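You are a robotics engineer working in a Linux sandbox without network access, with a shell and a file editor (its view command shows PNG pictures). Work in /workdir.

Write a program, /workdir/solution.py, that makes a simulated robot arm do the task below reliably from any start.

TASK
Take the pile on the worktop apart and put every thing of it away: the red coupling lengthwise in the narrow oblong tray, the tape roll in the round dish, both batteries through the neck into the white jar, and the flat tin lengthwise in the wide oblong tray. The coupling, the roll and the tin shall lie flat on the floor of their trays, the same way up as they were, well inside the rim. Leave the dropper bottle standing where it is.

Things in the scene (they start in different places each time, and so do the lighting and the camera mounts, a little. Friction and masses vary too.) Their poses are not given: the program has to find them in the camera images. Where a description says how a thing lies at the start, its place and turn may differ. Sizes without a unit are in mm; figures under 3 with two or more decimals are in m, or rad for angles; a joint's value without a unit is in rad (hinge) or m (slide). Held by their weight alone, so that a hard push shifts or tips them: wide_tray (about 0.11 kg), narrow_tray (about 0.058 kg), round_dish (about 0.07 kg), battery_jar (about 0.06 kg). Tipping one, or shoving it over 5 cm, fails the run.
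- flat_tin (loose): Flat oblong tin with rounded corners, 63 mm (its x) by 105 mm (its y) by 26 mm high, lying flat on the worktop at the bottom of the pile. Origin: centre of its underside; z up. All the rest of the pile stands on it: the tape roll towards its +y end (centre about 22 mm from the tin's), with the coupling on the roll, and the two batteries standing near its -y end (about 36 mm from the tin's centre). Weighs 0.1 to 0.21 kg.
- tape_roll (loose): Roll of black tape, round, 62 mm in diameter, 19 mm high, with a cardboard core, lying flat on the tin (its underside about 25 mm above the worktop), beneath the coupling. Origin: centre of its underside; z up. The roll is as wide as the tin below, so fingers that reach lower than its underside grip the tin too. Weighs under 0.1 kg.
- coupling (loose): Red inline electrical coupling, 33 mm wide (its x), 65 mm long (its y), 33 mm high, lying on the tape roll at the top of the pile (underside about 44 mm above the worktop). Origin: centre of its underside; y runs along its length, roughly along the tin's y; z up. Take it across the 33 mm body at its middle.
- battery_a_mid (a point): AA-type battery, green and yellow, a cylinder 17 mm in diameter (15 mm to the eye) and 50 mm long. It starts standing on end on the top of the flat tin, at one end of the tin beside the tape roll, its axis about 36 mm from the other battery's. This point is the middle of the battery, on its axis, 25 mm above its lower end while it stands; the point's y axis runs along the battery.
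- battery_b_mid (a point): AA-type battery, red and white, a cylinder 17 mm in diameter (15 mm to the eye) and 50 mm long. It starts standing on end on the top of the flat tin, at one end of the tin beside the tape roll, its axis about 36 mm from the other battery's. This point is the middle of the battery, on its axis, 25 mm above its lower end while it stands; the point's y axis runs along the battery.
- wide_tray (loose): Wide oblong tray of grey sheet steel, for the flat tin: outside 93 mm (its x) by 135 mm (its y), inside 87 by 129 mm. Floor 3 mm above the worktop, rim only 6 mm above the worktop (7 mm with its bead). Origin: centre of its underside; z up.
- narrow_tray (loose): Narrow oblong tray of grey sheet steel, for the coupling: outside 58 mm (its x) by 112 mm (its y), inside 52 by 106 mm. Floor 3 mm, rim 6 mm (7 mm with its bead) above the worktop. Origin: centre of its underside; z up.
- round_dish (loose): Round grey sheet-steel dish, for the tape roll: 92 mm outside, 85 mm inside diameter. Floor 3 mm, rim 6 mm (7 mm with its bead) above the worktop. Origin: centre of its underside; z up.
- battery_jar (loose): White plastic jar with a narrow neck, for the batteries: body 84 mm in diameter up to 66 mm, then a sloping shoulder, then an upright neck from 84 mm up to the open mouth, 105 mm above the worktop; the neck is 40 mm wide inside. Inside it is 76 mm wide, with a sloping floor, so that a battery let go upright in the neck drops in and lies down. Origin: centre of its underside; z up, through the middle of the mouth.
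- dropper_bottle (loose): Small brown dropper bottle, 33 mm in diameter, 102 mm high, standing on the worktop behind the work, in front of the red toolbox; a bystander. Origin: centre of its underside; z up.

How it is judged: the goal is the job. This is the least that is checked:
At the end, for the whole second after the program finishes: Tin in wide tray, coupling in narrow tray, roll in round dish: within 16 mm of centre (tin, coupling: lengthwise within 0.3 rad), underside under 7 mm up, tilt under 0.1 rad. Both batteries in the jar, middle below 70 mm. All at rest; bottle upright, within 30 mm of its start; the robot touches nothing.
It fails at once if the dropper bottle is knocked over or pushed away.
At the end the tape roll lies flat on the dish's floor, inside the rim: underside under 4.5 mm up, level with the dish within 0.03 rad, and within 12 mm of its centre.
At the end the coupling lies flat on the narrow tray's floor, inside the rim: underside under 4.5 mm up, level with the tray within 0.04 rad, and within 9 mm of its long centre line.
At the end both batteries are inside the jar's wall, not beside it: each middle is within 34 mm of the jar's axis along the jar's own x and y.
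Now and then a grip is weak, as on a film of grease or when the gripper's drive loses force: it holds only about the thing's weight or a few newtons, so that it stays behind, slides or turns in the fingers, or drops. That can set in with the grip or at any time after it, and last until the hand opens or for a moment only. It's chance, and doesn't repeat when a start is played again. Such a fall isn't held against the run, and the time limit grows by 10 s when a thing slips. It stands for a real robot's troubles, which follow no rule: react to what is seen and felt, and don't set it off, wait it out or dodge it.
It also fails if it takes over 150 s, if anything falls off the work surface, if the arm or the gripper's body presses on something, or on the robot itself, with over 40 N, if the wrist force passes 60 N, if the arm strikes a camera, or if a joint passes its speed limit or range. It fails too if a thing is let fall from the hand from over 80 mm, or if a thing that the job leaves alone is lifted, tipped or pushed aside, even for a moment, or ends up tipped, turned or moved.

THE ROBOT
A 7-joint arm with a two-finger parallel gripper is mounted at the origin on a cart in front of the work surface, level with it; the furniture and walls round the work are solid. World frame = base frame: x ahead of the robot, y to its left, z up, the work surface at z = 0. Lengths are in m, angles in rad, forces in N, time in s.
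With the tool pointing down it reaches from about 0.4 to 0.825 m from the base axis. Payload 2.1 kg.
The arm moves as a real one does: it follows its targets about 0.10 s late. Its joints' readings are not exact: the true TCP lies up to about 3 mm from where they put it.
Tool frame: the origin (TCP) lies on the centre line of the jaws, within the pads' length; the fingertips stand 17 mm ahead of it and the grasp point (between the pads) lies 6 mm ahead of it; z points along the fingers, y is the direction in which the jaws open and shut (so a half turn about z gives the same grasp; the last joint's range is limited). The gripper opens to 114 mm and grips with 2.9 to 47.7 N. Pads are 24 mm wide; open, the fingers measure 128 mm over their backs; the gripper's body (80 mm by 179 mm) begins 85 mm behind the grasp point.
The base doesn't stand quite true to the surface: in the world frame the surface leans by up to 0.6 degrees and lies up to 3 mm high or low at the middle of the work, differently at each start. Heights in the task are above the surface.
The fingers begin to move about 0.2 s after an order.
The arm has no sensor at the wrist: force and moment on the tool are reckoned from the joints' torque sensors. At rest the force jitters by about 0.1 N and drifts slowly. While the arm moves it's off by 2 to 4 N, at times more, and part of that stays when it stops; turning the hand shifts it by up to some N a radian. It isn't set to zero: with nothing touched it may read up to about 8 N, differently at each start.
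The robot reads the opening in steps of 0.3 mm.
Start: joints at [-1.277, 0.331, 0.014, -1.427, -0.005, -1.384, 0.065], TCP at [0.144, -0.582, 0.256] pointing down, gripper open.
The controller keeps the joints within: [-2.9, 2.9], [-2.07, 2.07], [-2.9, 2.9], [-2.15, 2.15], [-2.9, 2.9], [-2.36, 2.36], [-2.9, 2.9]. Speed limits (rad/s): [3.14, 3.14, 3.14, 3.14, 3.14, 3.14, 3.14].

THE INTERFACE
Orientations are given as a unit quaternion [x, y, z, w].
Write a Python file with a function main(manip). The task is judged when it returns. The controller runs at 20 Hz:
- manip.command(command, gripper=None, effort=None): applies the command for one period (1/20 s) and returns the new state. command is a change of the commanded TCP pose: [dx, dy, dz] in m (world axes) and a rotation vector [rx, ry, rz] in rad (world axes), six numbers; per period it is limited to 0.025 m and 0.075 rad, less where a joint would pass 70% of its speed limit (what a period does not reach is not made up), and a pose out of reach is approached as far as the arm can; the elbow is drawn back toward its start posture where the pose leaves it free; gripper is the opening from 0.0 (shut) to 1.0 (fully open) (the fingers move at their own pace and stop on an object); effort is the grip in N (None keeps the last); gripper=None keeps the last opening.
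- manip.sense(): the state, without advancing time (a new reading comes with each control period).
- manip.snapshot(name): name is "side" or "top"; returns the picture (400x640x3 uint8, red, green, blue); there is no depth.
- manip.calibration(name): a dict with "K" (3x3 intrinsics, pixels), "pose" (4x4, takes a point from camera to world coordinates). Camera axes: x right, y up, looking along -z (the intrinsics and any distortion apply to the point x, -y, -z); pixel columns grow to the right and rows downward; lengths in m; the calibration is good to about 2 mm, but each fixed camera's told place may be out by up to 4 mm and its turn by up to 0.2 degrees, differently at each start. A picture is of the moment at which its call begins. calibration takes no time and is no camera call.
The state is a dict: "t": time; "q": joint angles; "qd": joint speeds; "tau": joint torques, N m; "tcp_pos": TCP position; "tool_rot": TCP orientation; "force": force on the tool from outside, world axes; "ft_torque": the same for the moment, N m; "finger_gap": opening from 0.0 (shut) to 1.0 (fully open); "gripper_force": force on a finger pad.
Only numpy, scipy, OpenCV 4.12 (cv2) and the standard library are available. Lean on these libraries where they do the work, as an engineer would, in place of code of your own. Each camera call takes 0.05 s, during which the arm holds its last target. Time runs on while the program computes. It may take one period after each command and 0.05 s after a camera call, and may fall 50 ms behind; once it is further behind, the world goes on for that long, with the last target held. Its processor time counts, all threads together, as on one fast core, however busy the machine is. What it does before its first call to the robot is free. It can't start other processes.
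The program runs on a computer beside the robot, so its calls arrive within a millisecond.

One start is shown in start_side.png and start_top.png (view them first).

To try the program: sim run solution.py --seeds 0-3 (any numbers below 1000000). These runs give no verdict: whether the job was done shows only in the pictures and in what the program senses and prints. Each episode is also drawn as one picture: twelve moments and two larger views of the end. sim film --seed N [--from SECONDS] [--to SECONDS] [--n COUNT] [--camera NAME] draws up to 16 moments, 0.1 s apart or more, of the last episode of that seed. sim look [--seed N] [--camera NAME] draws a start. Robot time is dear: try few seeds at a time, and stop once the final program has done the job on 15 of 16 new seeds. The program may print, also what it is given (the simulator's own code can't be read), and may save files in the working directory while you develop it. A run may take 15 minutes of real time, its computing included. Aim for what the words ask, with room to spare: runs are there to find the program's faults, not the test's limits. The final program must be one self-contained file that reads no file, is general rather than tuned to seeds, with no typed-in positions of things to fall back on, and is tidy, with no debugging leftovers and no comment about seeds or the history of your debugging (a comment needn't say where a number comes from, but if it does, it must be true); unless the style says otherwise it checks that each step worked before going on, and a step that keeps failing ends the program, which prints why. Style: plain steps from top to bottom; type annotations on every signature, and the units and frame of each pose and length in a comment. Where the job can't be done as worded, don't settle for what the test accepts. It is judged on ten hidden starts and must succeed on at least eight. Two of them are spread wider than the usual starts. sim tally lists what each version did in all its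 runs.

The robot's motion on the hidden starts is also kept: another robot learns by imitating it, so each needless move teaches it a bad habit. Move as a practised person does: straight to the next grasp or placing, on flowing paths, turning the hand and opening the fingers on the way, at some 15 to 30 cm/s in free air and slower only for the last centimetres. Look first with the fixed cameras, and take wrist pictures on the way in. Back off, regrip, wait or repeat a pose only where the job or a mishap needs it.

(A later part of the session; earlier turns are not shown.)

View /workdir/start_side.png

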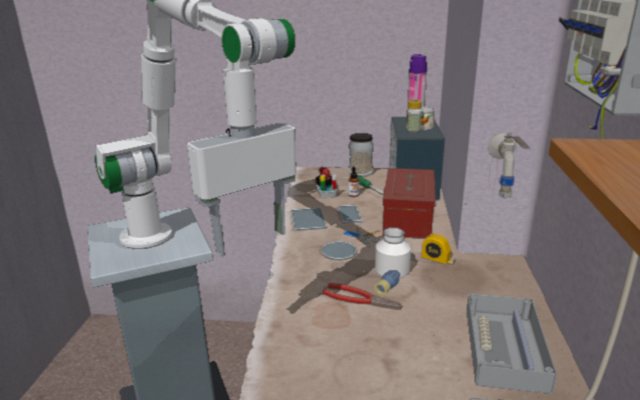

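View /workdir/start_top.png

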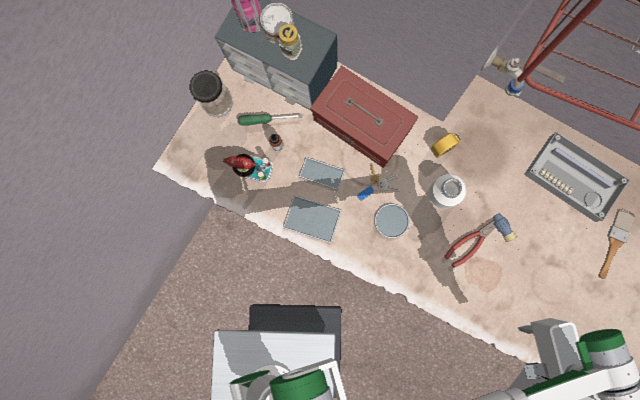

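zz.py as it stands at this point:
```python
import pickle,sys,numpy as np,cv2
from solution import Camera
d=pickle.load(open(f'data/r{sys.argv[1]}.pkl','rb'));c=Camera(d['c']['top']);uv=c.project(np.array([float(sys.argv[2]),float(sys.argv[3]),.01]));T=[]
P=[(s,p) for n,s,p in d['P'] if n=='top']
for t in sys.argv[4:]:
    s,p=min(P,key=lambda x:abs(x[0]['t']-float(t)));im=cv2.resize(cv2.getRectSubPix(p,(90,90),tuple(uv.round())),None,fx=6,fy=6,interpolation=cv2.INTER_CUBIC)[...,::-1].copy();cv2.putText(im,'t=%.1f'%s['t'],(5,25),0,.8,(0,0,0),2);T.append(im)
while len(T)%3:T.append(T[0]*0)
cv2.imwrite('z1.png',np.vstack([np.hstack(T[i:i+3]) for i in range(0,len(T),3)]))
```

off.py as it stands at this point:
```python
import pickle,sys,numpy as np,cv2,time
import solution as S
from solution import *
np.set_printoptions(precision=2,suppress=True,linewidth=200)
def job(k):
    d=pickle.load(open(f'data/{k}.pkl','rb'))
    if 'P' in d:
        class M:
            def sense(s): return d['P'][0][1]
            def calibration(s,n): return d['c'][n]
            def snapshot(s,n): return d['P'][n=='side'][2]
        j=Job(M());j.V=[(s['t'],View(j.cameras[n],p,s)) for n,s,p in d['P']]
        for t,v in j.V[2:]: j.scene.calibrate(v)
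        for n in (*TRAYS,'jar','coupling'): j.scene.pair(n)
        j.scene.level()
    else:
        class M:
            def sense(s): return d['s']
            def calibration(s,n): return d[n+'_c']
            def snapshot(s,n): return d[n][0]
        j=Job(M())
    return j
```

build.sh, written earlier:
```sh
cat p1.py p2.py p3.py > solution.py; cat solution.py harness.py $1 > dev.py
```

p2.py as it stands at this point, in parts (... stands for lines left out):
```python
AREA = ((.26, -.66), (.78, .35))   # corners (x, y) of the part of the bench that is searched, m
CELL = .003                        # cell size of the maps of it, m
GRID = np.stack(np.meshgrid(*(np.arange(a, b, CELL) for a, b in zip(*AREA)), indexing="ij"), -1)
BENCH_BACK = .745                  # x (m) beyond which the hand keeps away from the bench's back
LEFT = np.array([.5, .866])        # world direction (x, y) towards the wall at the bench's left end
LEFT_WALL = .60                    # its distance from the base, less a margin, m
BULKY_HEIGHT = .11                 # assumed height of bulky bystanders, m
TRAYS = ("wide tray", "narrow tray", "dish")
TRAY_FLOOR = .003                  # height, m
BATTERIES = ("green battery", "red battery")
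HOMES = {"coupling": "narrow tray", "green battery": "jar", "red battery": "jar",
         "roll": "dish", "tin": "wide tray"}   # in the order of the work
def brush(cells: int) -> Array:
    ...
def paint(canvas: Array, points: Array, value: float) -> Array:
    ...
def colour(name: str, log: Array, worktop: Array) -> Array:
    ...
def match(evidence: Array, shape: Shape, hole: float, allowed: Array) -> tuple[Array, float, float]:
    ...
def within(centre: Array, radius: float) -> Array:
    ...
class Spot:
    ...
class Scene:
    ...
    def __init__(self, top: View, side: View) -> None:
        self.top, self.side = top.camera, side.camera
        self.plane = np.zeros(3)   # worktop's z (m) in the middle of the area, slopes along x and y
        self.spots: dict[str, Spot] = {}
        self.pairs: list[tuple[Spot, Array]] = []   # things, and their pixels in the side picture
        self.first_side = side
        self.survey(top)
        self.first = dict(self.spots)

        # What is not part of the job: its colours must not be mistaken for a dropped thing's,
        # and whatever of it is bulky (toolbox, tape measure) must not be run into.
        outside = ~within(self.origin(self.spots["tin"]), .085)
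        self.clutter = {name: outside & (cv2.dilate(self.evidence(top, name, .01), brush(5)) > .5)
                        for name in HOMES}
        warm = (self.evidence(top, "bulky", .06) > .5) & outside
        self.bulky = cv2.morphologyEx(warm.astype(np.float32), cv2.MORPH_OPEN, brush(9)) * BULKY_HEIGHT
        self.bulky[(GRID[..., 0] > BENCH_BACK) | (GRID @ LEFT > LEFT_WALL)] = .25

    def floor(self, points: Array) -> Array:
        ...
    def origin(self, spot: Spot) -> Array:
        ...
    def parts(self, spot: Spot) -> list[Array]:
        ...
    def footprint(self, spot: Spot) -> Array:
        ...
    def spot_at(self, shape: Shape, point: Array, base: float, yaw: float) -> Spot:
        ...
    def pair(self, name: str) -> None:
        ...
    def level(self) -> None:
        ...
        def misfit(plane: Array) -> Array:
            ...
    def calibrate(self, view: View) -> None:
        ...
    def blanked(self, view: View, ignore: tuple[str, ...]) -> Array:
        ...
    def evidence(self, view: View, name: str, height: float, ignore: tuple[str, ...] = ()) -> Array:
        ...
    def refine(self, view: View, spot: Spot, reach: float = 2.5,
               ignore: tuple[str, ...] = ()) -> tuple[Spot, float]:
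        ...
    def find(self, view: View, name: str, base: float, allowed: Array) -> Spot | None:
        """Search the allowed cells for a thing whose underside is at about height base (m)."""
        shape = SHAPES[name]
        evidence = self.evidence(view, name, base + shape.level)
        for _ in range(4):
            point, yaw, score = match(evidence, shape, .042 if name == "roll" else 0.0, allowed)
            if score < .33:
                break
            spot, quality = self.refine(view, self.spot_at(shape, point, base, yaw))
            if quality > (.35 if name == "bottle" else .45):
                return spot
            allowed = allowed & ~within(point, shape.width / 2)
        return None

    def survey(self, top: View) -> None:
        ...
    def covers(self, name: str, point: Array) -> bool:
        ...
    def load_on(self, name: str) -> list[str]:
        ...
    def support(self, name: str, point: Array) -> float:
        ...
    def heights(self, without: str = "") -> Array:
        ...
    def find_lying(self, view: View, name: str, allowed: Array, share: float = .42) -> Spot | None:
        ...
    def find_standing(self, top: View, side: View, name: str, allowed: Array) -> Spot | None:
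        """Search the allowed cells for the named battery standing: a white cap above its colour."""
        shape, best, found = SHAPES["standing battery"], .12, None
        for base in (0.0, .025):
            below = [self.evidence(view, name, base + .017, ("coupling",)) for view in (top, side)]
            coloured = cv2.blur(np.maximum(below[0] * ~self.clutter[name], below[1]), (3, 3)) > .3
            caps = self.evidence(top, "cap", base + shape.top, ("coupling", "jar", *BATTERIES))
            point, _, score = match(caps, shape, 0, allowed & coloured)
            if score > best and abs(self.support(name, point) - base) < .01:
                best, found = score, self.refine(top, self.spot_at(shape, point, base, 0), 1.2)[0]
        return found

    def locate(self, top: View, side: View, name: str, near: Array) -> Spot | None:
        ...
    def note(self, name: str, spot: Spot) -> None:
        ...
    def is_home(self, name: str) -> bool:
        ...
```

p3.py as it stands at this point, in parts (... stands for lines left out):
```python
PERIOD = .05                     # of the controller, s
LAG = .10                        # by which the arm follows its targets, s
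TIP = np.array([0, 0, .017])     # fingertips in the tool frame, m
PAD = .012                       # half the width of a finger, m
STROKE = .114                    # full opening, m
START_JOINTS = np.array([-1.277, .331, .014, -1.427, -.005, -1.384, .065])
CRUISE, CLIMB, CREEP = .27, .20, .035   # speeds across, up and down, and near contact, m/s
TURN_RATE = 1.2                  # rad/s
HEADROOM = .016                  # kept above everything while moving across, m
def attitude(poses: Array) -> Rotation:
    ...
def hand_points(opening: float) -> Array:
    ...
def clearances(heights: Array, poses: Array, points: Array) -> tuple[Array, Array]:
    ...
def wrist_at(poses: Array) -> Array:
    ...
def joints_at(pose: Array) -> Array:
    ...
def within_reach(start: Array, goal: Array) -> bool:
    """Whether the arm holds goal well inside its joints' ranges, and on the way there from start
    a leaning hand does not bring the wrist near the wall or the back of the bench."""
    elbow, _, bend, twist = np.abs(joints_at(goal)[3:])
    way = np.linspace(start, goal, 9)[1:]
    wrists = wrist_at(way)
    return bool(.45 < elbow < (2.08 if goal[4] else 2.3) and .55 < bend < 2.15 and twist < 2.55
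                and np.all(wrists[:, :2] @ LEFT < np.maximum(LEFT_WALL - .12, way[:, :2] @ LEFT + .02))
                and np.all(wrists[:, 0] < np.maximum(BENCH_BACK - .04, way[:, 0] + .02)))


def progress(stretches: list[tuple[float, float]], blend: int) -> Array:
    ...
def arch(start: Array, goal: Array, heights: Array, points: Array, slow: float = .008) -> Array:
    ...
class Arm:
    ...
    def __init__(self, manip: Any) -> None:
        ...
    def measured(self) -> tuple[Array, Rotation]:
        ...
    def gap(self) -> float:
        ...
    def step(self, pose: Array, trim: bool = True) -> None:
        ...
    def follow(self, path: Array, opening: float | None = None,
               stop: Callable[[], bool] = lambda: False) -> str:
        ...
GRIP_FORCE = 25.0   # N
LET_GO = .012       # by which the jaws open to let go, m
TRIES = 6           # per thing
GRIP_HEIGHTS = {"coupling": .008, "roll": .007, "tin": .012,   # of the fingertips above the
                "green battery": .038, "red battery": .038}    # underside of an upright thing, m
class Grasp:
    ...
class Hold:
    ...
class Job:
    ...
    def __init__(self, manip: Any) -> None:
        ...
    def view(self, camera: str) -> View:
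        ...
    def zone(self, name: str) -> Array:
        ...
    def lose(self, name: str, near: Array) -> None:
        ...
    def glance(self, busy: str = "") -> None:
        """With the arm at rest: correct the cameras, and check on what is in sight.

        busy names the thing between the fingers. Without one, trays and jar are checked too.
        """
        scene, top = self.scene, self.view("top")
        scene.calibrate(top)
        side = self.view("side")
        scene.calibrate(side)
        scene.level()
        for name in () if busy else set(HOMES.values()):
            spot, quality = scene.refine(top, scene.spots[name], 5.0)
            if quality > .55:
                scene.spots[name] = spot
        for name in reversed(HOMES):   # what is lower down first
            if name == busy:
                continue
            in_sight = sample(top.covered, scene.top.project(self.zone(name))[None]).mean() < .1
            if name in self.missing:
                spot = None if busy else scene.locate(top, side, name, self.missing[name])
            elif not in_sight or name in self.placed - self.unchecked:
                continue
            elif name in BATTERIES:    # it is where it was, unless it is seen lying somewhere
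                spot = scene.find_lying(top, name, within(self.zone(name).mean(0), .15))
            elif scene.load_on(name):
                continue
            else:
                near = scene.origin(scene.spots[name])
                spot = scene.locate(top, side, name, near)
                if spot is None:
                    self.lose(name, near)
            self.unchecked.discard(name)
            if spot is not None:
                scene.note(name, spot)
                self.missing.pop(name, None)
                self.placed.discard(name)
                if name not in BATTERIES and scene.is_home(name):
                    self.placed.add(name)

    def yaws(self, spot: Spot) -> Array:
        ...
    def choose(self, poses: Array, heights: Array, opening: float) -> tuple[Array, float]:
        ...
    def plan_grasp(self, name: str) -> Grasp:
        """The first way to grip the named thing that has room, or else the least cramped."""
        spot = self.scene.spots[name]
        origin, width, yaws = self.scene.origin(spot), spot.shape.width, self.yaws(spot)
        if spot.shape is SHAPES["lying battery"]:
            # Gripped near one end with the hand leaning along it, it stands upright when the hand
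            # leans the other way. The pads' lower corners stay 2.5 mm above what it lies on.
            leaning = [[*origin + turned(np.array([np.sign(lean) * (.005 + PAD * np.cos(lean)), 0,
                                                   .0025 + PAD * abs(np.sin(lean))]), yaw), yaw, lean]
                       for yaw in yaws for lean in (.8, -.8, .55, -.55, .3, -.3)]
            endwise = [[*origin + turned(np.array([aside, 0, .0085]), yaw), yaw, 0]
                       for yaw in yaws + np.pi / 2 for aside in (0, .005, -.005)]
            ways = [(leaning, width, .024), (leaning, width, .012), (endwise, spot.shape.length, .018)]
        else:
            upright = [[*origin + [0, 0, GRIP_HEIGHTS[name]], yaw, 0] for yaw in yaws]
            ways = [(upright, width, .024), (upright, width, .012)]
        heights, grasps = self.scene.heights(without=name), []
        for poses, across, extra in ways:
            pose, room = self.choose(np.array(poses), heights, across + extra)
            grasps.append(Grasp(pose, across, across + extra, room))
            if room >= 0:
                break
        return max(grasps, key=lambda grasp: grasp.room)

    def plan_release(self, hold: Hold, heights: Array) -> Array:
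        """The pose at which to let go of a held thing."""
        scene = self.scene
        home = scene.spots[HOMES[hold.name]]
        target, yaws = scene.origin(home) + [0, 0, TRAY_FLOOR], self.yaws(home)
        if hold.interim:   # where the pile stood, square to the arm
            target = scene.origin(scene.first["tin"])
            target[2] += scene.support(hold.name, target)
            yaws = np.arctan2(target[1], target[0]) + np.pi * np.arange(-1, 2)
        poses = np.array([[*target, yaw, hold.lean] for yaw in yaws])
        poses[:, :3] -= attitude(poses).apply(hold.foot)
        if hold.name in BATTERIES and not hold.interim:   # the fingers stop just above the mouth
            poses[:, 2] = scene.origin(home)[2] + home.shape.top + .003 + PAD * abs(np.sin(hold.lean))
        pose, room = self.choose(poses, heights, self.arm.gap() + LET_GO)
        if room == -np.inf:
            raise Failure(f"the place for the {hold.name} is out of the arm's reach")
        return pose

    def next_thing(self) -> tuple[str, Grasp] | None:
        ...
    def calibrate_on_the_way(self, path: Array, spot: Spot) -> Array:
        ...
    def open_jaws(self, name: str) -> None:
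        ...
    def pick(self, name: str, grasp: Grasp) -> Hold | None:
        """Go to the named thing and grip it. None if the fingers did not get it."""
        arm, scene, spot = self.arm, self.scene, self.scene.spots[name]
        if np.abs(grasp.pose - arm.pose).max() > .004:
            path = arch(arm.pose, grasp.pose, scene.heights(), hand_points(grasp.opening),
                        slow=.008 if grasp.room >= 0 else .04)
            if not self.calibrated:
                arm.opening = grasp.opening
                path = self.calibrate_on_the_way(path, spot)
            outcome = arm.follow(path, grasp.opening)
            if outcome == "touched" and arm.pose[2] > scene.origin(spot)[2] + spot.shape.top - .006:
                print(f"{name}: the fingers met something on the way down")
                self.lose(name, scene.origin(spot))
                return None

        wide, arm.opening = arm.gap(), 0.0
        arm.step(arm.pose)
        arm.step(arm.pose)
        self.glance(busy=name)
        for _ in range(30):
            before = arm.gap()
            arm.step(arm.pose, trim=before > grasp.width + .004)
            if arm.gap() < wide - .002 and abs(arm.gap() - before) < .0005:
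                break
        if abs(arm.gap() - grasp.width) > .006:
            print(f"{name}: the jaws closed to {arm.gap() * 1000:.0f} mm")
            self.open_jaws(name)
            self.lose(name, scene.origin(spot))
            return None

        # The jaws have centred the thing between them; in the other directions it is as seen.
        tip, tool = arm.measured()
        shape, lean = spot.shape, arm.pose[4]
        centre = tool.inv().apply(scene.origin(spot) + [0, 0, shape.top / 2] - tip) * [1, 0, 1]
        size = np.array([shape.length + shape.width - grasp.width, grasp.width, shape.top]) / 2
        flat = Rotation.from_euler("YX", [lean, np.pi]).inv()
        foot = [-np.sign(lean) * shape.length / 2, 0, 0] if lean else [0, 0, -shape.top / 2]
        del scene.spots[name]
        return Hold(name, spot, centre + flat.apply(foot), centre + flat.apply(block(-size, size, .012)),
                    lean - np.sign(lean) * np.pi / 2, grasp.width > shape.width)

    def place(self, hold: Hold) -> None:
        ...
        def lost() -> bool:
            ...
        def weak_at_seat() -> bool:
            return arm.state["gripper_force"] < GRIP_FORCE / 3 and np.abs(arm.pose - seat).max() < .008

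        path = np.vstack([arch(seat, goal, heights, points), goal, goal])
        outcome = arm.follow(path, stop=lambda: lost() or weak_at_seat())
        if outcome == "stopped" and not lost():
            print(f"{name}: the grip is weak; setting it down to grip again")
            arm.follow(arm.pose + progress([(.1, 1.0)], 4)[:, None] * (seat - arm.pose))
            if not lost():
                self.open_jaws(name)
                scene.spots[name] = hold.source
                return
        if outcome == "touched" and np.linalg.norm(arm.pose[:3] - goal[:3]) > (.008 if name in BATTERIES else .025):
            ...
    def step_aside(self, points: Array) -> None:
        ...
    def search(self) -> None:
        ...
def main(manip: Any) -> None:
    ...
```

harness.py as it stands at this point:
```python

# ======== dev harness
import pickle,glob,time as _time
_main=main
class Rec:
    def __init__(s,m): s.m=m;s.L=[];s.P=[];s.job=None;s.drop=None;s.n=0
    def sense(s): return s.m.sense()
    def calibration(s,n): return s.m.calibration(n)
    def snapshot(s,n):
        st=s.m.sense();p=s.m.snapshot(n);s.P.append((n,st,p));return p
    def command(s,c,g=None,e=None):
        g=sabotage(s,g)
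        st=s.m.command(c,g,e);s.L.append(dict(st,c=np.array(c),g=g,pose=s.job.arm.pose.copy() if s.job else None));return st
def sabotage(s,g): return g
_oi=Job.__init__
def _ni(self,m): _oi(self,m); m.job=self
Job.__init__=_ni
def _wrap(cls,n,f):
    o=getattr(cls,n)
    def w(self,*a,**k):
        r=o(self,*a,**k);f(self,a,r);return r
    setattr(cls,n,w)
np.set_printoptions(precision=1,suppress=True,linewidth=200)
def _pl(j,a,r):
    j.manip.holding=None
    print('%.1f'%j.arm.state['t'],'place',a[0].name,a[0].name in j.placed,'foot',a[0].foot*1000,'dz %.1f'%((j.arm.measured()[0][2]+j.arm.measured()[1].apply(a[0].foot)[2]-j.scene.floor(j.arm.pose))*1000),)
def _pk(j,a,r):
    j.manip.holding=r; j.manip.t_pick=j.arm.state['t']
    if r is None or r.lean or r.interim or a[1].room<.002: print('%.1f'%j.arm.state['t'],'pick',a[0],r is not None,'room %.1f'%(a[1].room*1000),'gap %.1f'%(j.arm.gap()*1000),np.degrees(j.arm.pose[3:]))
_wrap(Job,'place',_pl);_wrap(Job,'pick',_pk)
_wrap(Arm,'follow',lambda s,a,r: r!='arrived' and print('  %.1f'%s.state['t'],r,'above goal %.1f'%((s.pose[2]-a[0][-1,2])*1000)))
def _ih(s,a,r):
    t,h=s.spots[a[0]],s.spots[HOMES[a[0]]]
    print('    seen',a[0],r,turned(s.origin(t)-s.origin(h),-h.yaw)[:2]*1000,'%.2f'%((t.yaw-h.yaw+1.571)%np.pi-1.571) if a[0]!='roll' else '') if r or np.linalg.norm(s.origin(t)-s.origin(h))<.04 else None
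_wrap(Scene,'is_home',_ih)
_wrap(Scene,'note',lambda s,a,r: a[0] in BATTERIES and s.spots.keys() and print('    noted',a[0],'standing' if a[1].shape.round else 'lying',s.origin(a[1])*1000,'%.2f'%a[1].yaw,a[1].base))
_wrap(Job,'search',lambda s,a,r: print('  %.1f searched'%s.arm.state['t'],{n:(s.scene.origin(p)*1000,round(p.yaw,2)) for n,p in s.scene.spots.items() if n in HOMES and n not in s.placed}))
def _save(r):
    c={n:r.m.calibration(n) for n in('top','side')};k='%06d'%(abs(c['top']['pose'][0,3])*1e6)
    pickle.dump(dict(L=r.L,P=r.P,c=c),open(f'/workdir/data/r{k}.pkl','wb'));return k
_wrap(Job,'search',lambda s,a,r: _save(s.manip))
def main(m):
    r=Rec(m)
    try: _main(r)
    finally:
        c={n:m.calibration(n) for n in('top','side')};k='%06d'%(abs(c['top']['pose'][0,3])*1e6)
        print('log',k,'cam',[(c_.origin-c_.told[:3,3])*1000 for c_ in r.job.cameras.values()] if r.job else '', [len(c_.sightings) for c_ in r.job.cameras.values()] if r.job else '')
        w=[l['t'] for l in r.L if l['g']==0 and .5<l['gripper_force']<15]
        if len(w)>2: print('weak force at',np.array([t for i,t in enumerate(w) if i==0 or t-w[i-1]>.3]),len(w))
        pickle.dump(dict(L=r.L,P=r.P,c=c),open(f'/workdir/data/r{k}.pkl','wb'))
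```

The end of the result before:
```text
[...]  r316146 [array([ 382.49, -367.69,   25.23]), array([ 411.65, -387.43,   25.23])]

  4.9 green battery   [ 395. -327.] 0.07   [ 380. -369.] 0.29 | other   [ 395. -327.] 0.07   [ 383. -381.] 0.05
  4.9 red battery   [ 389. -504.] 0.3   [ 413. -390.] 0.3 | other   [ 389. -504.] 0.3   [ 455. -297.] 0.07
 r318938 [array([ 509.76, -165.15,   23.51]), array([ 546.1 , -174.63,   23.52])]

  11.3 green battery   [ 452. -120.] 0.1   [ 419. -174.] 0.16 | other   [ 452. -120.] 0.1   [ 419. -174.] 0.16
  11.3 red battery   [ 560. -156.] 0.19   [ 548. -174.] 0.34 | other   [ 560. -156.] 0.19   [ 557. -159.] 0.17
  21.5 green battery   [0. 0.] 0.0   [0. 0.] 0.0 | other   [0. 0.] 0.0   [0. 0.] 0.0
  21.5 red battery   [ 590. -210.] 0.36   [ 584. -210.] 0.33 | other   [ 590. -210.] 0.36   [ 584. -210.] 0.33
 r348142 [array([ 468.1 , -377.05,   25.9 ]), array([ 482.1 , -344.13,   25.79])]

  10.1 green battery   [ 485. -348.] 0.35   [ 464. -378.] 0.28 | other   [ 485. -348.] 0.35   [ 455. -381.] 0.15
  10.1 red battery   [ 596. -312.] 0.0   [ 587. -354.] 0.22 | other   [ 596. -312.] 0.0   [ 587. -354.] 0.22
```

```bash
cd /workdir; python3 - <<'E'
s=open('p2.py').read()
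a=s.index('        shape, best, found = SHAPES');b=s.index('    def note(')
s=s[:a]+'''        shape, best, found = SHAPES["standing battery"], .1, None
        for base in (0.0, .025):
            above, beside = (cv2.blur(self.evidence(view, name, base + .017, ("coupling",)), (3, 3))
                             for view in (top, side))
            above *= ~self.clutter[name]
            caps = self.evidence(top, "cap", base + shape.top, ("coupling", "jar", *BATTERIES))
            point, _, score = match(caps * (.6 + cv2.dilate(above, brush(5))), shape, 0,
                                    allowed & ~self.empty & (np.maximum(above, beside) > .3))
            if score > best and abs(self.support(name, point) - base) < .01:
                best, found = score, self.refine(top, self.spot_at(shape, point, base, 0), 1.2)[0]
        return found

    def locate(self, top: View, side: View, name: str, near: Array) -> Spot | None:
        """Find a loose thing that was last known at the world point near (m)."""
        if name in BATTERIES:
            return (self.find_lying(top, name, within(near, 1.0))
                    or self.find_standing(top, side, name, within(near, .018))
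                    or self.find_lying(top, name, within(self.origin(self.spots["jar"]), .09), .15)
                    or self.find_standing(top, side, name, within(near, .1)))
        return (self.find(top, name, self.support(name, near), within(near, .02))
                or self.find(top, name, 0.0, ~self.clutter[name]))

'''+s[b:]
s=s.replace("        self.first = dict(self.spots)\n","        self.first = dict(self.spots)\n        self.empty = np.zeros(GRID.shape[:2], bool)   # where a battery seemed to stand, but did not\n")
open('p2.py','w').write(s)
s=open('p3.py').read()
s=s.replace("twist < 2.55","twist < (2.7 if goal[4] else 2.55)")
s=s.replace("lean - np.sign(lean) * np.pi / 2,","np.clip(lean - np.sign(lean) * np.pi / 2, -1.1, 1.1),")
s=s.replace('''        for name in reversed(HOMES):   # what is lower down first''','''        for name in ("tin", "roll", "coupling", *BATTERIES):   # supports and look-alikes first''')
s=s.replace('''            elif name in BATTERIES:    # it is where it was, unless it is seen lying somewhere
''','''            elif name in BATTERIES:    # it is where it was, unless it is seen lying somewhere
                if "coupling" in self.missing or busy == "coupling":
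                    continue
''')
s=s.replace('''            self.open_jaws(name)
            self.lose(name, scene.origin(spot))
            return None

        # The''','''            if arm.gap() < .004 and name in BATTERIES:
                scene.empty |= within(scene.origin(spot), .006)
            self.open_jaws(name)
            self.lose(name, scene.origin(spot))
            return None

        # The''')
open('p3.py','w').write(s)
E
sh build.sh s1.py; sim run dev.py --seeds 5 | grep -v -e noted -e 'seen.*True'; sh build.sh s2.py; sim run dev.py --seeds 7,9,10 | grep -v 'seen.*True' | cut -c1-330
```

```text
seed 5: ran (56.94 s, 0.44 s of it while the program computed)
  peaks (forces smoothed over 0.04 s; joint_speed as a share of its limit): {'wrist_N': 3.77, 'joint_speed': 0.71}
  printed:
    7.0 place coupling True foot [-1.  -0.   8.1] dz 3.2
      FORCED DROP green battery 10.7 [581.1  32.1 132.8]
      11.4 stopped above goal 49.8
    green battery: slipped out of the fingers
    11.4 place green battery False foot [ 1.8 -0.  36.7] dz 123.5
      12.6 searched {'roll': (array([622.6, 115.8,  26.3]), np.float64(0.0)), 'red battery': (array([649.2,  61.7,  26. ]), np.float64(0.0)), 'tin': (array([626.2,  93.9,   1.2]), np.float64(0.16)), 'green battery': (array([525.3, -55.6,   0.1]), np.float64(2.81))}
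      FORCED DROP red battery 15.6 [579.   19.7 155.9]
      16.2 stopped above goal 50.8
    red battery: slipped out of the fingers
    16.2 place red battery False foot [ 1.  -0.  37.6] dz 123.4
      17.3 searched {'roll': (array([622.6, 115.8,  26.2]), np.float64(0.0)), 'tin': (array([626.2,  93.9,   1.1]), np.float64(0.16)), 'green battery': (array([523.9, -57.3,   0.1]), np.float64(2.86)), 'red battery': (array([482.1,   3.3,   0.3]), np.float64(1.07))}
    22.2 place roll True foot [ 0.2 -0.   7.2] dz 2.0
    28.6 place tin True foot [-0.1 -0.  12. ] dz 1.6
    33.1 pick red battery True room 8.4 gap 50.3 [-115.9    0. ]
    36.7 place red battery False foot [-0.2 -0.   7.5] dz -1.0
    39.8 pick red battery True room 2.6 gap 16.4 [-81.5  17.2]
    42.6 place red battery True foot [-40.5  -0.    8.6] dz 79.3
    46.0 pick green battery True room -0.6 gap 50.3 [-13.8   0. ]
    48.1 place green battery False foot [ 1.8 -0.   7.5] dz -0.1
    51.1 pick green battery True room 2.6 gap 16.4 [-81.5  17.2]
    53.8 place green battery True foot [-40.6  -0.    8.1] dz 79.5
    Everything is put away.
    log 312692 cam [array([ 0.5, -0. ,  3.9]), array([ 2.1,  0.9, -1.9])] [20, 20]
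seed 5 drawn, picture: /workdir/pics/film_29_5.png
1 run
seed 7: ran (61.38 s, 0.47 s of it while the program computed)
  peaks (forces smoothed over 0.04 s; joint_speed as a share of its limit): {'wrist_N': 6.22, 'joint_speed': 0.63}
  printed:
      FORCED DROP coupling 3.8 [ 489.2 -327.9   68.9]
      4.5 stopped above goal 57.3
    coupling: slipped out of the fingers
    4.5 place coupling False foot [-1.9 -0.   8.8] dz 63.0
      5.5 searched {'roll': (array([ 494.2, -371.9,   24.6]), np.float64(0.0)), 'green battery': (array([ 436.1, -386. ,   24.6]), np.float64(0.0)), 'red battery': (array([ 455.3, -415.1,   24.6]), np.float64(0.0)), 'tin': (array([ 475.6, -383. ,   -0.4]), np.float64(-1.05)), 'coupling': (array([ 479.9, -272.1,   -0.3]), np.floa
      9.5 touched above goal 1.1
    9.8 place coupling True foot [ 0.7 -0.   7.9] dz 3.0
    15.3 place green battery True foot [-0.7 -0.  37.4] dz 70.1
    21.4 place red battery True foot [ 0.2 -0.  37.1] dz 70.3
      FORCED DROP roll 24.4 [ 488.9 -374.7   47.9]
      25.2 stopped above goal 37.9
    roll: slipped out of the fingers
    25.2 place roll False foot [ 0.4 -0.   6.6] dz 43.3
      26.3 searched {'tin': (array([ 470.9, -381.7,    0.2]), np.float64(2.13)), 'roll': (array([ 504.8, -446.6,    0.2]), np.float64(0.0))}
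    30.6 place roll True foot [ 0.1 -0.   6.3] dz 2.8
      FORCED DROP tin 33.9 [ 497.4 -250.4  131.2]
      34.7 stopped above goal 118.3
    tin: slipped out of the fingers
    34.7 place tin False foot [-0.3 -0.  10.3] dz 122.9
      35.4 searched {'tin': (array([ 513.5, -160.4,    0.1]), np.float64(2.53))}
    38.4 pick tin True room -70.9 gap 60.0 [-124.9    0. ]
      40.9 touched above goal 4.0
    41.2 place tin True foot [-0.5 -0.  12.4] dz 6.3
        seen tin False [-1.6 14.6] 0.02
    46.8 place tin True foot [-1.  -0.  11.3] dz 2.7
        seen tin False [ -0.1 -13.7] -0.01
    52.5 place tin True foot [-0.8 -0.  11.7] dz 2.4
        seen tin False [  0.8 -14.1] 0.01
      57.9 touched above goal 2.1
    58.2 place tin True foot [-1.4 -0.  11.2] dz 4.2
    Everything is put away.
    log 332320 cam [array([1.4, 0.8, 1.2]), array([ 4.1, -1.8, -0.8])] [26, 27]
seed 9: ran (55.71 s, 0.81 s of it while the program computed)
  peaks (forces smoothed over 0.04 s; joint_speed as a share of its limit): {'wrist_N': 19.38, 'joint_speed': 0.57}
  printed:
      FORCED DROP coupling 4.1 [ 499.3 -132.7   65.5]
      4.9 stopped above goal 88.0
    coupling: slipped out of the fingers
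    4.9 place coupling False foot [-0.4 -0.   8.8] dz 92.7
      5.9 searched {'roll': (array([ 500.1, -129.2,   25.4]), np.float64(0.0)), 'green battery': (array([ 559.6, -143.2,   25.4]), np.float64(0.0)), 'red battery': (array([ 558.1, -104.5,   25.4]), np.float64(0.0)), 'tin': (array([ 521.9, -129.4,    0.4]), np.float64(1.72)), 'coupling': (array([ 506.8, -124.3,   44.4]), np.float
    10.7 place coupling True foot [ 0.8 -0.   7.8] dz 2.9
    15.5 place green battery True foot [-0.4 -0.  38.1] dz 68.4
    20.9 place red battery True foot [ 0.  -0.  37.3] dz 69.9
      FORCED DROP roll 23.8 [ 474.8 -164.    48.3]
      24.6 stopped above goal 37.7
    roll: slipped out of the fingers
    24.6 place roll False foot [-0.4 -0.   6.7] dz 43.1
      25.6 searched {'tin': (array([ 524.5, -129.8,    0.6]), np.float64(1.75)), 'roll': (array([ 440.6, -215.6,    0.8]), np.float64(0.0))}
    29.8 place roll True foot [ 0.5 -0.   6.8] dz 2.7
      FORCED DROP tin 33.4 [547.1 -43.1  63.2]
      34.2 stopped above goal 49.3
    tin: slipped out of the fingers
    34.2 place tin False foot [ 1.7 -0.  11. ] dz 54.5
        seen coupling False [ 4.8 17.2] -0.15
      35.0 searched {'coupling': (array([550.9,  68.5,   3.1]), np.float64(0.18)), 'tin': (array([560.2, -23.8,   0.2]), np.float64(1.58))}
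    38.7 place coupling True foot [ 0.1 -0.   7.2] dz 3.1
      41.0 touched above goal 23.0
    tin: the fingers met something on the way down
    41.0 pick tin False room -24.0 gap 85.9 [0.6 0. ]
      42.2 searched {'tin': (array([560.2, -23.8,   0.1]), np.float64(1.58))}
      44.0 touched above goal 23.1
    tin: the fingers met something on the way down
    44.0 pick tin False room -23.9 gap 85.9 [0.6 0. ]
      45.2 searched {'tin': (array([560.2, -23.8,   0. ]), np.float64(1.58))}
      47.0 touched above goal 23.0
    tin: the fingers met something on the way down
    47.0 pick tin False room -23.9 gap 85.9 [0.6 0. ]
      48.2 searched {'tin': (array([560.2, -23.8,  -0. ]), np.float64(1.58))}
      50.0 touched above goal 23.2
    tin: the fingers met something on the way down
    50.0 pick tin False room -23.9 gap 85.9 [0.6 0. ]
      51.2 searched {'tin': (array([560.2, -23.8,  -0. ]), np.float64(1.58))}
      53.0 touched above goal 23.1
    tin: the fingers met something on the way down
    53.0 pick tin False room -23.9 gap 85.9 [0.6 0. ]
      54.2 searched {'tin': (array([560.2, -23.8,  -0.1]), np.float64(1.58))}
    Stopped: no success with the tin in 6 tries
    log 318078 cam [array([-2.2, -0.5,  2. ]), array([ 4.6, -0.3,  2.8])] [22, 22]
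seed 10: ran (10.77 s, 0.32 s of it while the program computed)
  peaks (forces smoothed over 0.04 s; joint_speed as a share of its limit): {'wrist_N': 2.31, 'joint_speed': 0.18}
  printed:
      FORCED DROP coupling 6.0 [520.7  31.6 102. ]
      6.8 stopped above goal 88.8
    coupling: slipped out of the fingers
    6.8 place coupling False foot [-0.2 -0.   8.2] dz 92.5
    Stopped: the coupling is nowhere to be seen, or not the right way up
    log 334363 cam [array([ 0.5, -0.2,  0.7]), array([ 1.6, -1. , -0.8])] [4, 4]
seed 7 drawn, picture: /workdir/pics/film_32_7.png
seed 9 drawn, picture: /workdir/pics/film_32_9.png
seed 10 drawn, picture: /workdir/pics/film_32_10.png
3 run
```

```bash
cd /workdir; python3 zz.py 332320 .52 -.14 35.4 38.2 ; cp z1.png a.png; python3 zz.py 334363 .5 -.02 7.7 9.5 ; cp z1.png b.png;  python3 zz.py 332320 .6 .15 42.5 48 53.8;cp z1.png c.png; python3 zz.py 318078 .55 0 5.9 35 42.2; python3 -c "
import cv2,numpy as np
a,b,c,d=[cv2.imread(f) for f in('a.png','b.png','c.png','z1.png')]
cv2.imwrite('z1.png',np.vstack([np.hstack([a[:,:540],b[:,:1080]]),c,d]))"
```

View /workdir/z1.png

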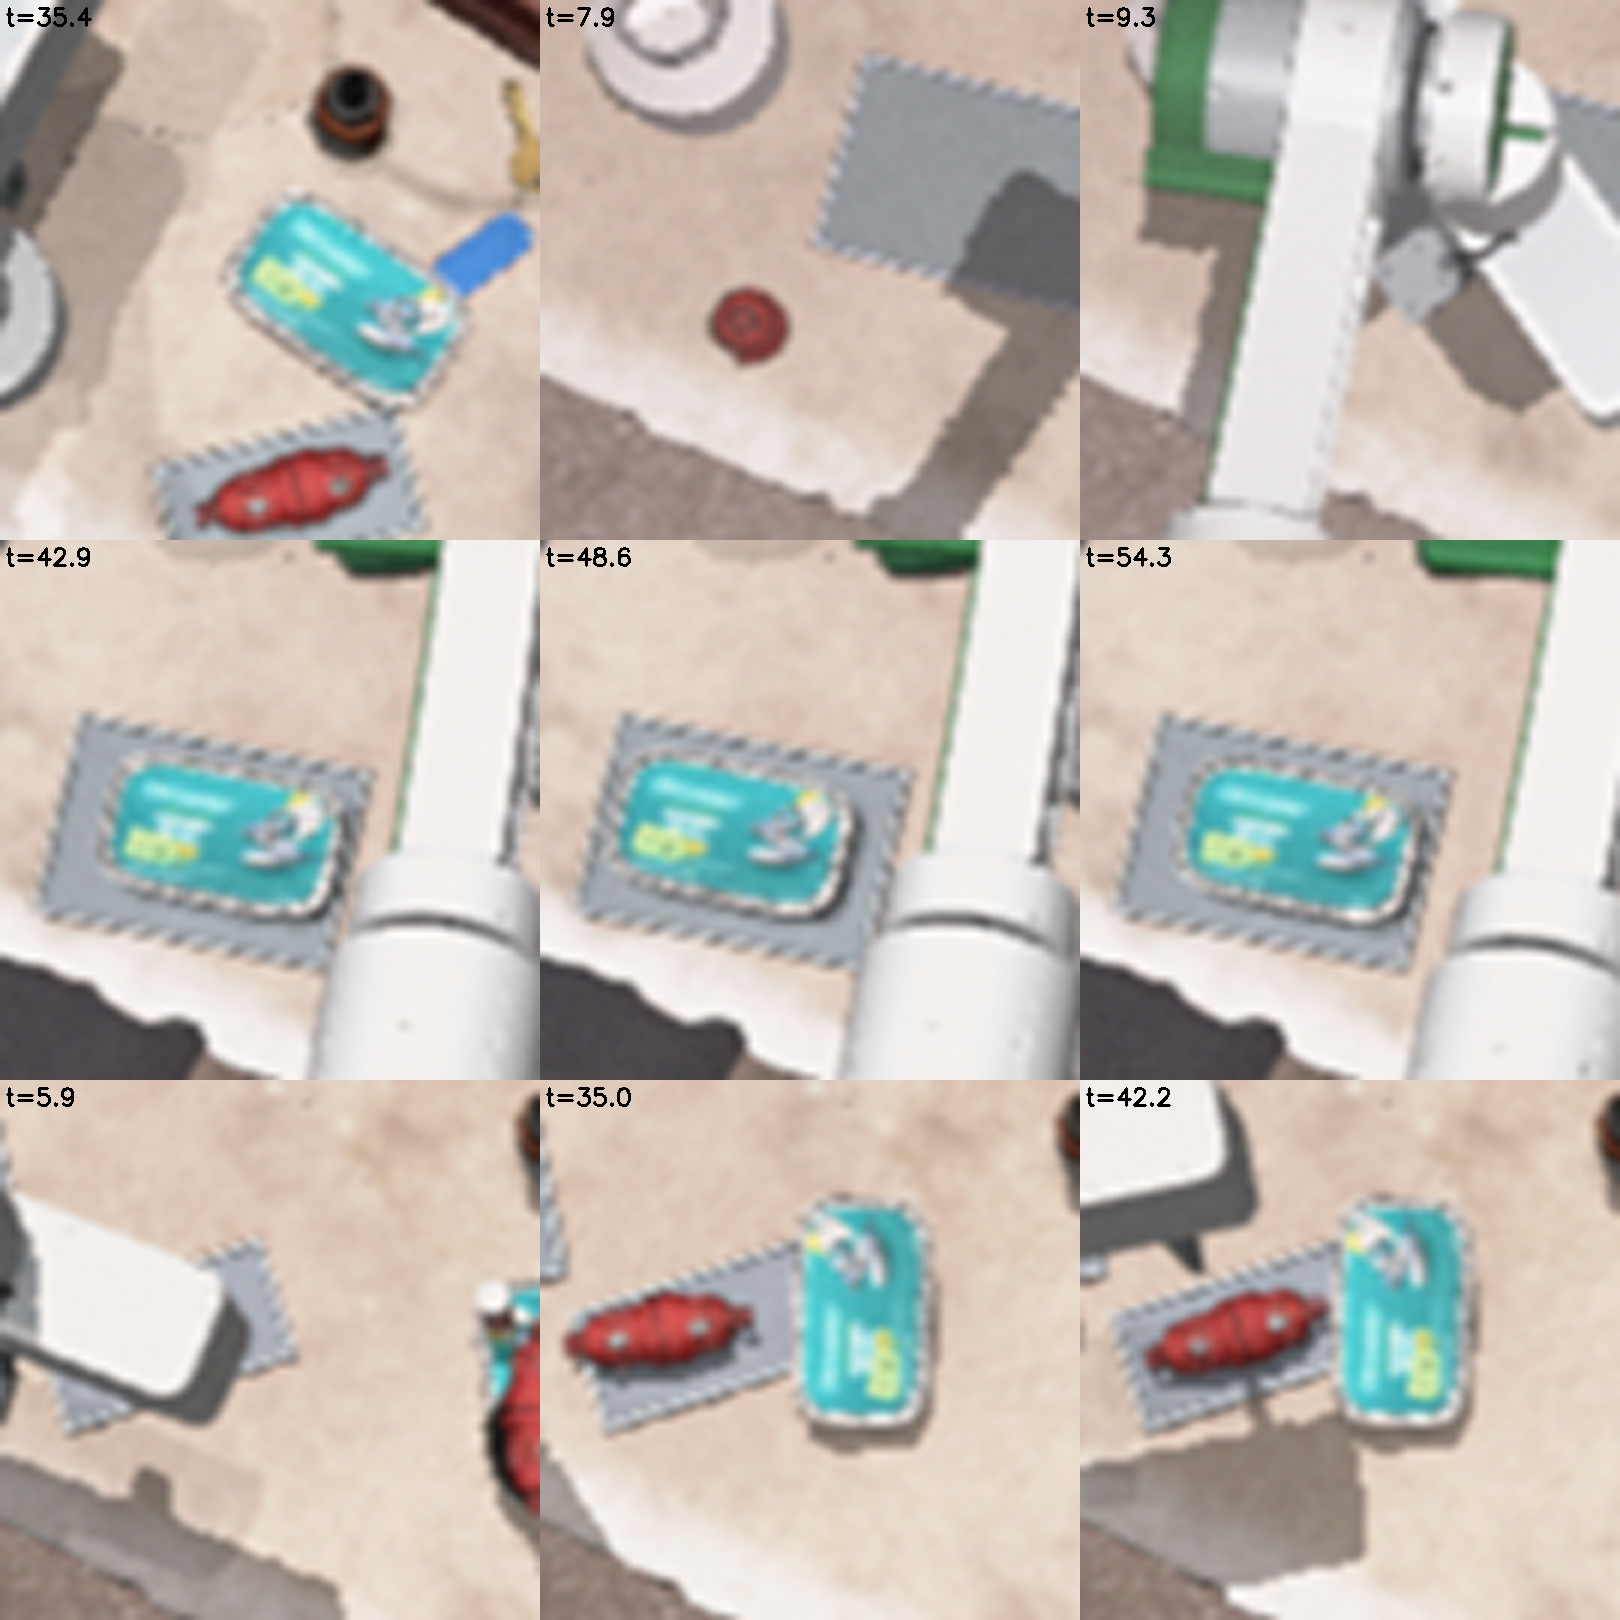

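```bash
cd /workdir; python3 - <<'E'
s=open('p2.py').read()
s=s.replace('''        for _ in range(4):
            point, yaw, score''','''        if name == "tin":   # fill in the pictures on its lid
            evidence = cv2.morphologyEx(evidence.astype(np.float32), cv2.MORPH_CLOSE, brush(13))
        for _ in range(4):
            point, yaw, score''')
s=s.replace("self.refine(view, self.spot_at(shape, point, base, yaw))","self.refine(view, self.spot_at(shape, point, base, yaw), 4.0)")
open('p2.py','w').write(s)
s=open('p3.py').read()
s=s.replace('''            upright = [[*origin + [0, 0, GRIP_HEIGHTS[name]], yaw, 0] for yaw in yaws]
            ways = [(upright, width, .024), (upright, width, .012)]
''','''            middle = origin + [0, 0, GRIP_HEIGHTS[name]]
            upright = [[*middle, yaw, 0] for yaw in yaws]
            ways = [(upright, width, .024), (upright, width, .012)]
            for share in () if spot.shape.round else (.14, .28):   # off its middle
                ways.append(([[*middle + turned(np.array([end * share * spot.shape.length, 0, 0]), yaw), yaw, 0]
                              for yaw in yaws for end in (-1, 1)], width, .014))
            if name == "tin":
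                ways.append(([[*middle, yaw, 0] for yaw in yaws + np.pi / 2], .103, STROKE - .103))
''')
s=s.replace('''            yaws = np.arctan2(target[1], target[0]) + np.pi * np.arange(-1, 2)''','''            lengthwise = np.arctan2(target[1], target[0]) if hold.name in BATTERIES else scene.first["tin"].yaw
            yaws = lengthwise + np.pi * np.arange(-2, 3)''').replace("# where the pile stood, square to the arm","# where the pile stood; a battery across the arm's reach")
s=s.replace("np.abs(arm.pose - seat).max() < .008","np.abs(arm.pose - seat).max() < .012")
open('p3.py','w').write(s)
E
sh build.sh; cat > d2.py <<'E'
from off import *
import glob
for f in sorted(glob.glob('data/r*.pkl')):
    j=job(f[5:-4]);sc=j.scene;print(f,end=' ')
    for t,v in j.V[::2]:
        sp=sc.find(v,'tin',0,~sc.clutter['tin'])
        if sp and sample(v.covered,sc.top.project(sc.parts(sp)[0])[None]).mean()<.1:
            ev=cv2.morphologyEx(sc.evidence(v,'tin',.025).astype('f4'),cv2.MORPH_CLOSE,brush(13));p,y,s=match(ev,SHAPES['tin'],0,~sc.clutter['tin'])
            print('%.0f:s%.2f q%.2f d%.0f'%(t,s,sc.refine(v,sp,1)[1],1000*np.linalg.norm(sc.origin(sp)[:2]-p)),end=' | ')
    print()
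E
python3 d2.py
```

```text
data/r312692.pkl 13:s0.67 q0.70 d4 | 17:s0.67 q0.70 d4 | 22:s0.90 q0.87 d1 | 33:s0.89 q0.85 d1 | 36:s0.89 q0.85 d1 | 39:s0.89 q0.85 d1 | 42:s0.89 q0.85 d1 | 46:s0.89 q0.85 d1 | 48:s0.89 q0.85 d1 | 51:s0.89 q0.85 d1 | 54:s0.89 q0.85 d1 | 55:s0.89 q0.85 d1 | 
data/r316146.pkl 5:s0.60 q0.66 d2 | 7:s0.60 q0.66 d2 | 10:s0.60 q0.65 d2 | 17:s0.64 q0.68 d6 | 22:s0.64 q0.70 d6 | 27:s0.77 q0.76 d1 | 31:s0.92 q0.85 d0 | 37:s0.91 q0.84 d1 | 40:s0.89 q0.84 d1 | 46:s0.92 q0.85 d1 | 
data/r318078.pkl 10:s0.67 q0.62 d6 | 15:s0.69 q0.64 d3 | 21:s0.71 q0.68 d3 | 26:s0.91 q0.85 d1 | 30:s0.91 q0.85 d1 | 35:s0.91 q0.86 d0 | 37:s0.91 q0.86 d0 | 38:s0.91 q0.85 d0 | 42:s0.91 q0.86 d0 | 45:s0.91 q0.85 d0 | 48:s0.91 q0.85 d0 | 51:s0.91 q0.86 d0 | 54:s0.91 q0.85 d0 | 
data/r318938.pkl 0:s0.43 q0.68 d15 | 6:s0.67 q0.64 d5 | 11:s0.69 q0.67 d5 | 14:s0.69 q0.66 d5 | 17:s0.69 q0.66 d5 | 22:s0.68 q0.71 d5 | 26:s0.88 q0.84 d1 | 39:s0.90 q0.84 d2 | 
data/r323147.pkl 6:s0.67 q0.64 d4 | 13:s0.69 q0.65 d4 | 19:s0.68 q0.70 d4 | 30:s0.88 q0.84 d1 | 
data/r331004.pkl 6:s0.59 q0.54 d4 | 11:s0.58 q0.57 d5 | 16:s0.63 q0.60 d4 | 21:s0.87 q0.83 d1 | 26:s0.87 q0.83 d1 | 57:s0.89 q0.85 d1 | 58:s0.89 q0.85 d1 | 
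data/r332320.pkl 6:s0.64 q0.65 d7 | 10:s0.63 q0.65 d7 | 15:s0.66 q0.64 d1 | 21:s0.66 q0.66 d4 | 26:s0.90 q0.85 d1 | 30:s0.89 q0.83 d1 | 35:s0.88 q0.84 d1 | 43:s0.89 q0.84 d1 | 49:s0.91 q0.85 d2 | 54:s0.91 q0.85 d1 | 60:s0.93 q0.82 d1 | 
data/r334363.pkl 8:s0.62 q0.66 d7 | 9:s0.62 q0.64 d8 | 
data/r334848.pkl 7:s0.57 q0.63 d6 | 22:s0.89 q0.85 d1 | 30:s0.85 q0.86 d2 | 
data/r346635.pkl 6:s0.59 q0.66 d11 | 12:s0.61 q0.68 d12 | 18:s0.63 q0.72 d10 | 22:s0.81 q0.66 d0 | 26:s0.89 q0.85 d1 | 32:s0.92 q0.86 d1 | 
data/r348142.pkl 23:s0.89 q0.85 d1 | 31:s0.90 q0.86 d1 |
```

```bash
cd /workdir; sed -i "s/,'foot',a\[0\].foot\*1000//" harness.py; sh build.sh; sim run dev.py --seeds 10-17 | cut -c1-300 | grep -v drawn
```

```text
seed 10: ran (32.91 s, 0.21 s of it while the program computed)
  peaks (forces smoothed over 0.04 s; joint_speed as a share of its limit): {'wrist_N': 3.0, 'joint_speed': 0.27}
  printed:
    8.3 place coupling True dz 3.3
        seen coupling True [0.4 2.9] -0.01
    13.8 place green battery True dz 70.5
    17.8 place red battery True dz 69.5
    23.6 place roll True dz 1.7
        seen roll True [-1.   2.9] 
    30.4 place tin True dz 2.0
        seen tin True [ 0.8 -1.1] -0.01
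    Everything is put away.
    log 334363 cam [array([ 0. , -0.2,  1.7]), array([ 2.1, -3.3, -1.4])] [12, 12]
seed 11: ran (32.73 s, 0.23 s of it while the program computed)
  peaks (forces smoothed over 0.04 s; joint_speed as a share of its limit): {'wrist_N': 5.08, 'joint_speed': 0.4}
  printed:
    5.6 place coupling True dz 2.7
        seen coupling True [-0.3  0.9] -0.01
    12.1 place green battery True dz 70.1
    19.3 place red battery True dz 69.7
      22.8 stopped above goal 30.5
    roll: the grip is weak; setting it down to grip again
    23.4 place roll False dz 28.0
    25.8 place roll True dz 3.1
        seen roll True [-1.3  0.8] 
    30.2 place tin True dz 2.5
        seen tin True [2.2 1.9] 0.02
    Everything is put away.
    log 309160 cam [array([4.9, 1.1, 0.6]), array([ 1.1, -1.5, -2.3])] [14, 14]
    weak force at [22.7 24.8] 24
seed 12: ran (34.09 s, 0.29 s of it while the program computed)
  peaks (forces smoothed over 0.04 s; joint_speed as a share of its limit): {'wrist_N': 7.13, 'joint_speed': 0.36}
  printed:
    7.3 place coupling True dz 3.4
        seen coupling True [ 1.9 -3.6] 0.01
      10.6 stopped above goal -37.8
    green battery: the grip is weak; setting it down to grip again
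    11.2 place green battery False dz 27.6
    14.9 place green battery True dz 69.0
    20.6 place red battery True dz 69.5
      25.9 touched above goal 1.1
    26.2 place roll True dz 1.4
        seen roll True [ 0.9 -0.4] 
    30.8 place tin True dz 2.2
        seen tin True [-0.9  0.7] -0.01
    Everything is put away.
    log 308937 cam [array([ 1. , -0.7,  2.2]), array([ 4.3, -2.2, -0.4])] [14, 14]
    weak force at [10.5] 9
seed 13: ran (34.22 s, 0.22 s of it while the program computed)
  peaks (forces smoothed over 0.04 s; joint_speed as a share of its limit): {'wrist_N': 3.85, 'joint_speed': 0.43}
  printed:
    6.1 place coupling True dz 1.4
        seen coupling True [-1.8  1.3] 0.01
    13.6 place green battery True dz 70.3
    21.0 place red battery True dz 69.4
    26.7 place roll True dz 3.1
        seen roll True [-1.1 -1.1] 
    31.4 place tin True dz 1.5
        seen tin True [0.3 0.2] -0.00
    Everything is put away.
    log 344162 cam [array([-0.1,  0.4, -0.2]), array([ 2.8, -0.5,  0. ])] [12, 12]
seed 14: ran (37.84 s, 0.29 s of it while the program computed)
  peaks (forces smoothed over 0.04 s; joint_speed as a share of its limit): {'wrist_N': 2.98, 'joint_speed': 0.3}
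  printed:
    8.8 place coupling True dz 1.2
        seen coupling True [0.1 3. ] -0.02
    14.6 place green battery True dz 69.7
    18.7 place red battery True dz 69.7
    24.3 place roll True dz 1.8
        seen roll True [0.8 2.4] 
      28.7 stopped above goal 64.6
    tin: slipped out of the fingers
    28.7 place tin False dz 63.4
        seen roll True [0.9 2.4] 
        seen coupling True [0.1 3.4] -0.02
      30.3 searched {'tin': (array([632.2, 167.9,   0.4]), np.float64(-0.03))}
    35.3 place tin True dz 2.6
        seen tin True [-1.5 -0.7] 0.00
    Everything is put away.
    log 306198 cam [array([ 1.1, -2.7,  0.9]), array([2.7, 0.7, 1.6])] [14, 14]
seed 15: ran (29.47 s, 0.23 s of it while the program computed)
  peaks (forces smoothed over 0.04 s; joint_speed as a share of its limit): {'wrist_N': 3.17, 'joint_speed': 0.43}
  printed:
    6.5 place coupling True dz 2.6
        seen coupling True [-0.5 -2. ] -0.02
    11.7 place green battery True dz 70.2
      13.9 stopped above goal -42.6
    red battery: the grip is weak; setting it down to grip again
    14.4 place red battery False dz 26.6
    16.9 place red battery True dz 68.4
    20.9 place roll True dz 2.7
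        seen roll True [1.3 1.4] 
      26.0 touched above goal 1.7
    26.3 place tin True dz 3.5
        seen tin True [-0.4 -3.3] -0.00
    Everything is put away.
    log 312411 cam [array([ 2.2,  0.8, -1. ]), array([ 2.2, -0.8,  1.1])] [14, 14]
    weak force at [13.8] 7
seed 16: ran (31.63 s, 0.23 s of it while the program computed)
  peaks (forces smoothed over 0.04 s; joint_speed as a share of its limit): {'wrist_N': 3.01, 'joint_speed': 0.56}
  printed:
    5.3 place coupling True dz 2.7
      7.9 stopped above goal -35.1
    green battery: the grip is weak; setting it down to grip again
    8.4 place green battery False dz 29.0
        seen coupling True [-0.2  0.3] 0.00
    11.8 place green battery True dz 68.9
    16.8 place red battery True dz 70.2
    22.0 place roll True dz 2.8
        seen roll True [-2.4 -1. ] 
    28.4 place tin True dz 3.0
        seen tin True [1.3 0.7] 0.01
    Everything is put away.
    log 313483 cam [array([1.5, 2.2, 0.9]), array([2.9, 2.7, 0.4])] [14, 14]
    weak force at [ 7.7 15.8] 18
seed 17: ran (30.28 s, 0.23 s of it while the program computed)
  peaks (forces smoothed over 0.04 s; joint_speed as a share of its limit): {'wrist_N': 4.55, 'joint_speed': 0.42}
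  printed:
    6.4 place coupling True dz 2.7
        seen coupling True [-1.1 -0.6] -0.01
    12.0 place green battery True dz 71.5
      14.6 stopped above goal -35.0
    red battery: the grip is weak; setting it down to grip again
    15.1 place red battery False dz 27.5
    17.9 place red battery True dz 68.9
    22.1 place roll True dz 3.1
        seen roll True [-0.4 -0. ] 
      26.8 touched above goal 1.4
    27.1 place tin True dz 2.5
        seen tin True [-0.7  0.2] -0.00
    Everything is put away.
    log 331242 cam [array([3.2, 0.1, 2.6]), array([3.4, 1.3, 2. ])] [14, 14]
    weak force at [14.4] 9
8 run
```

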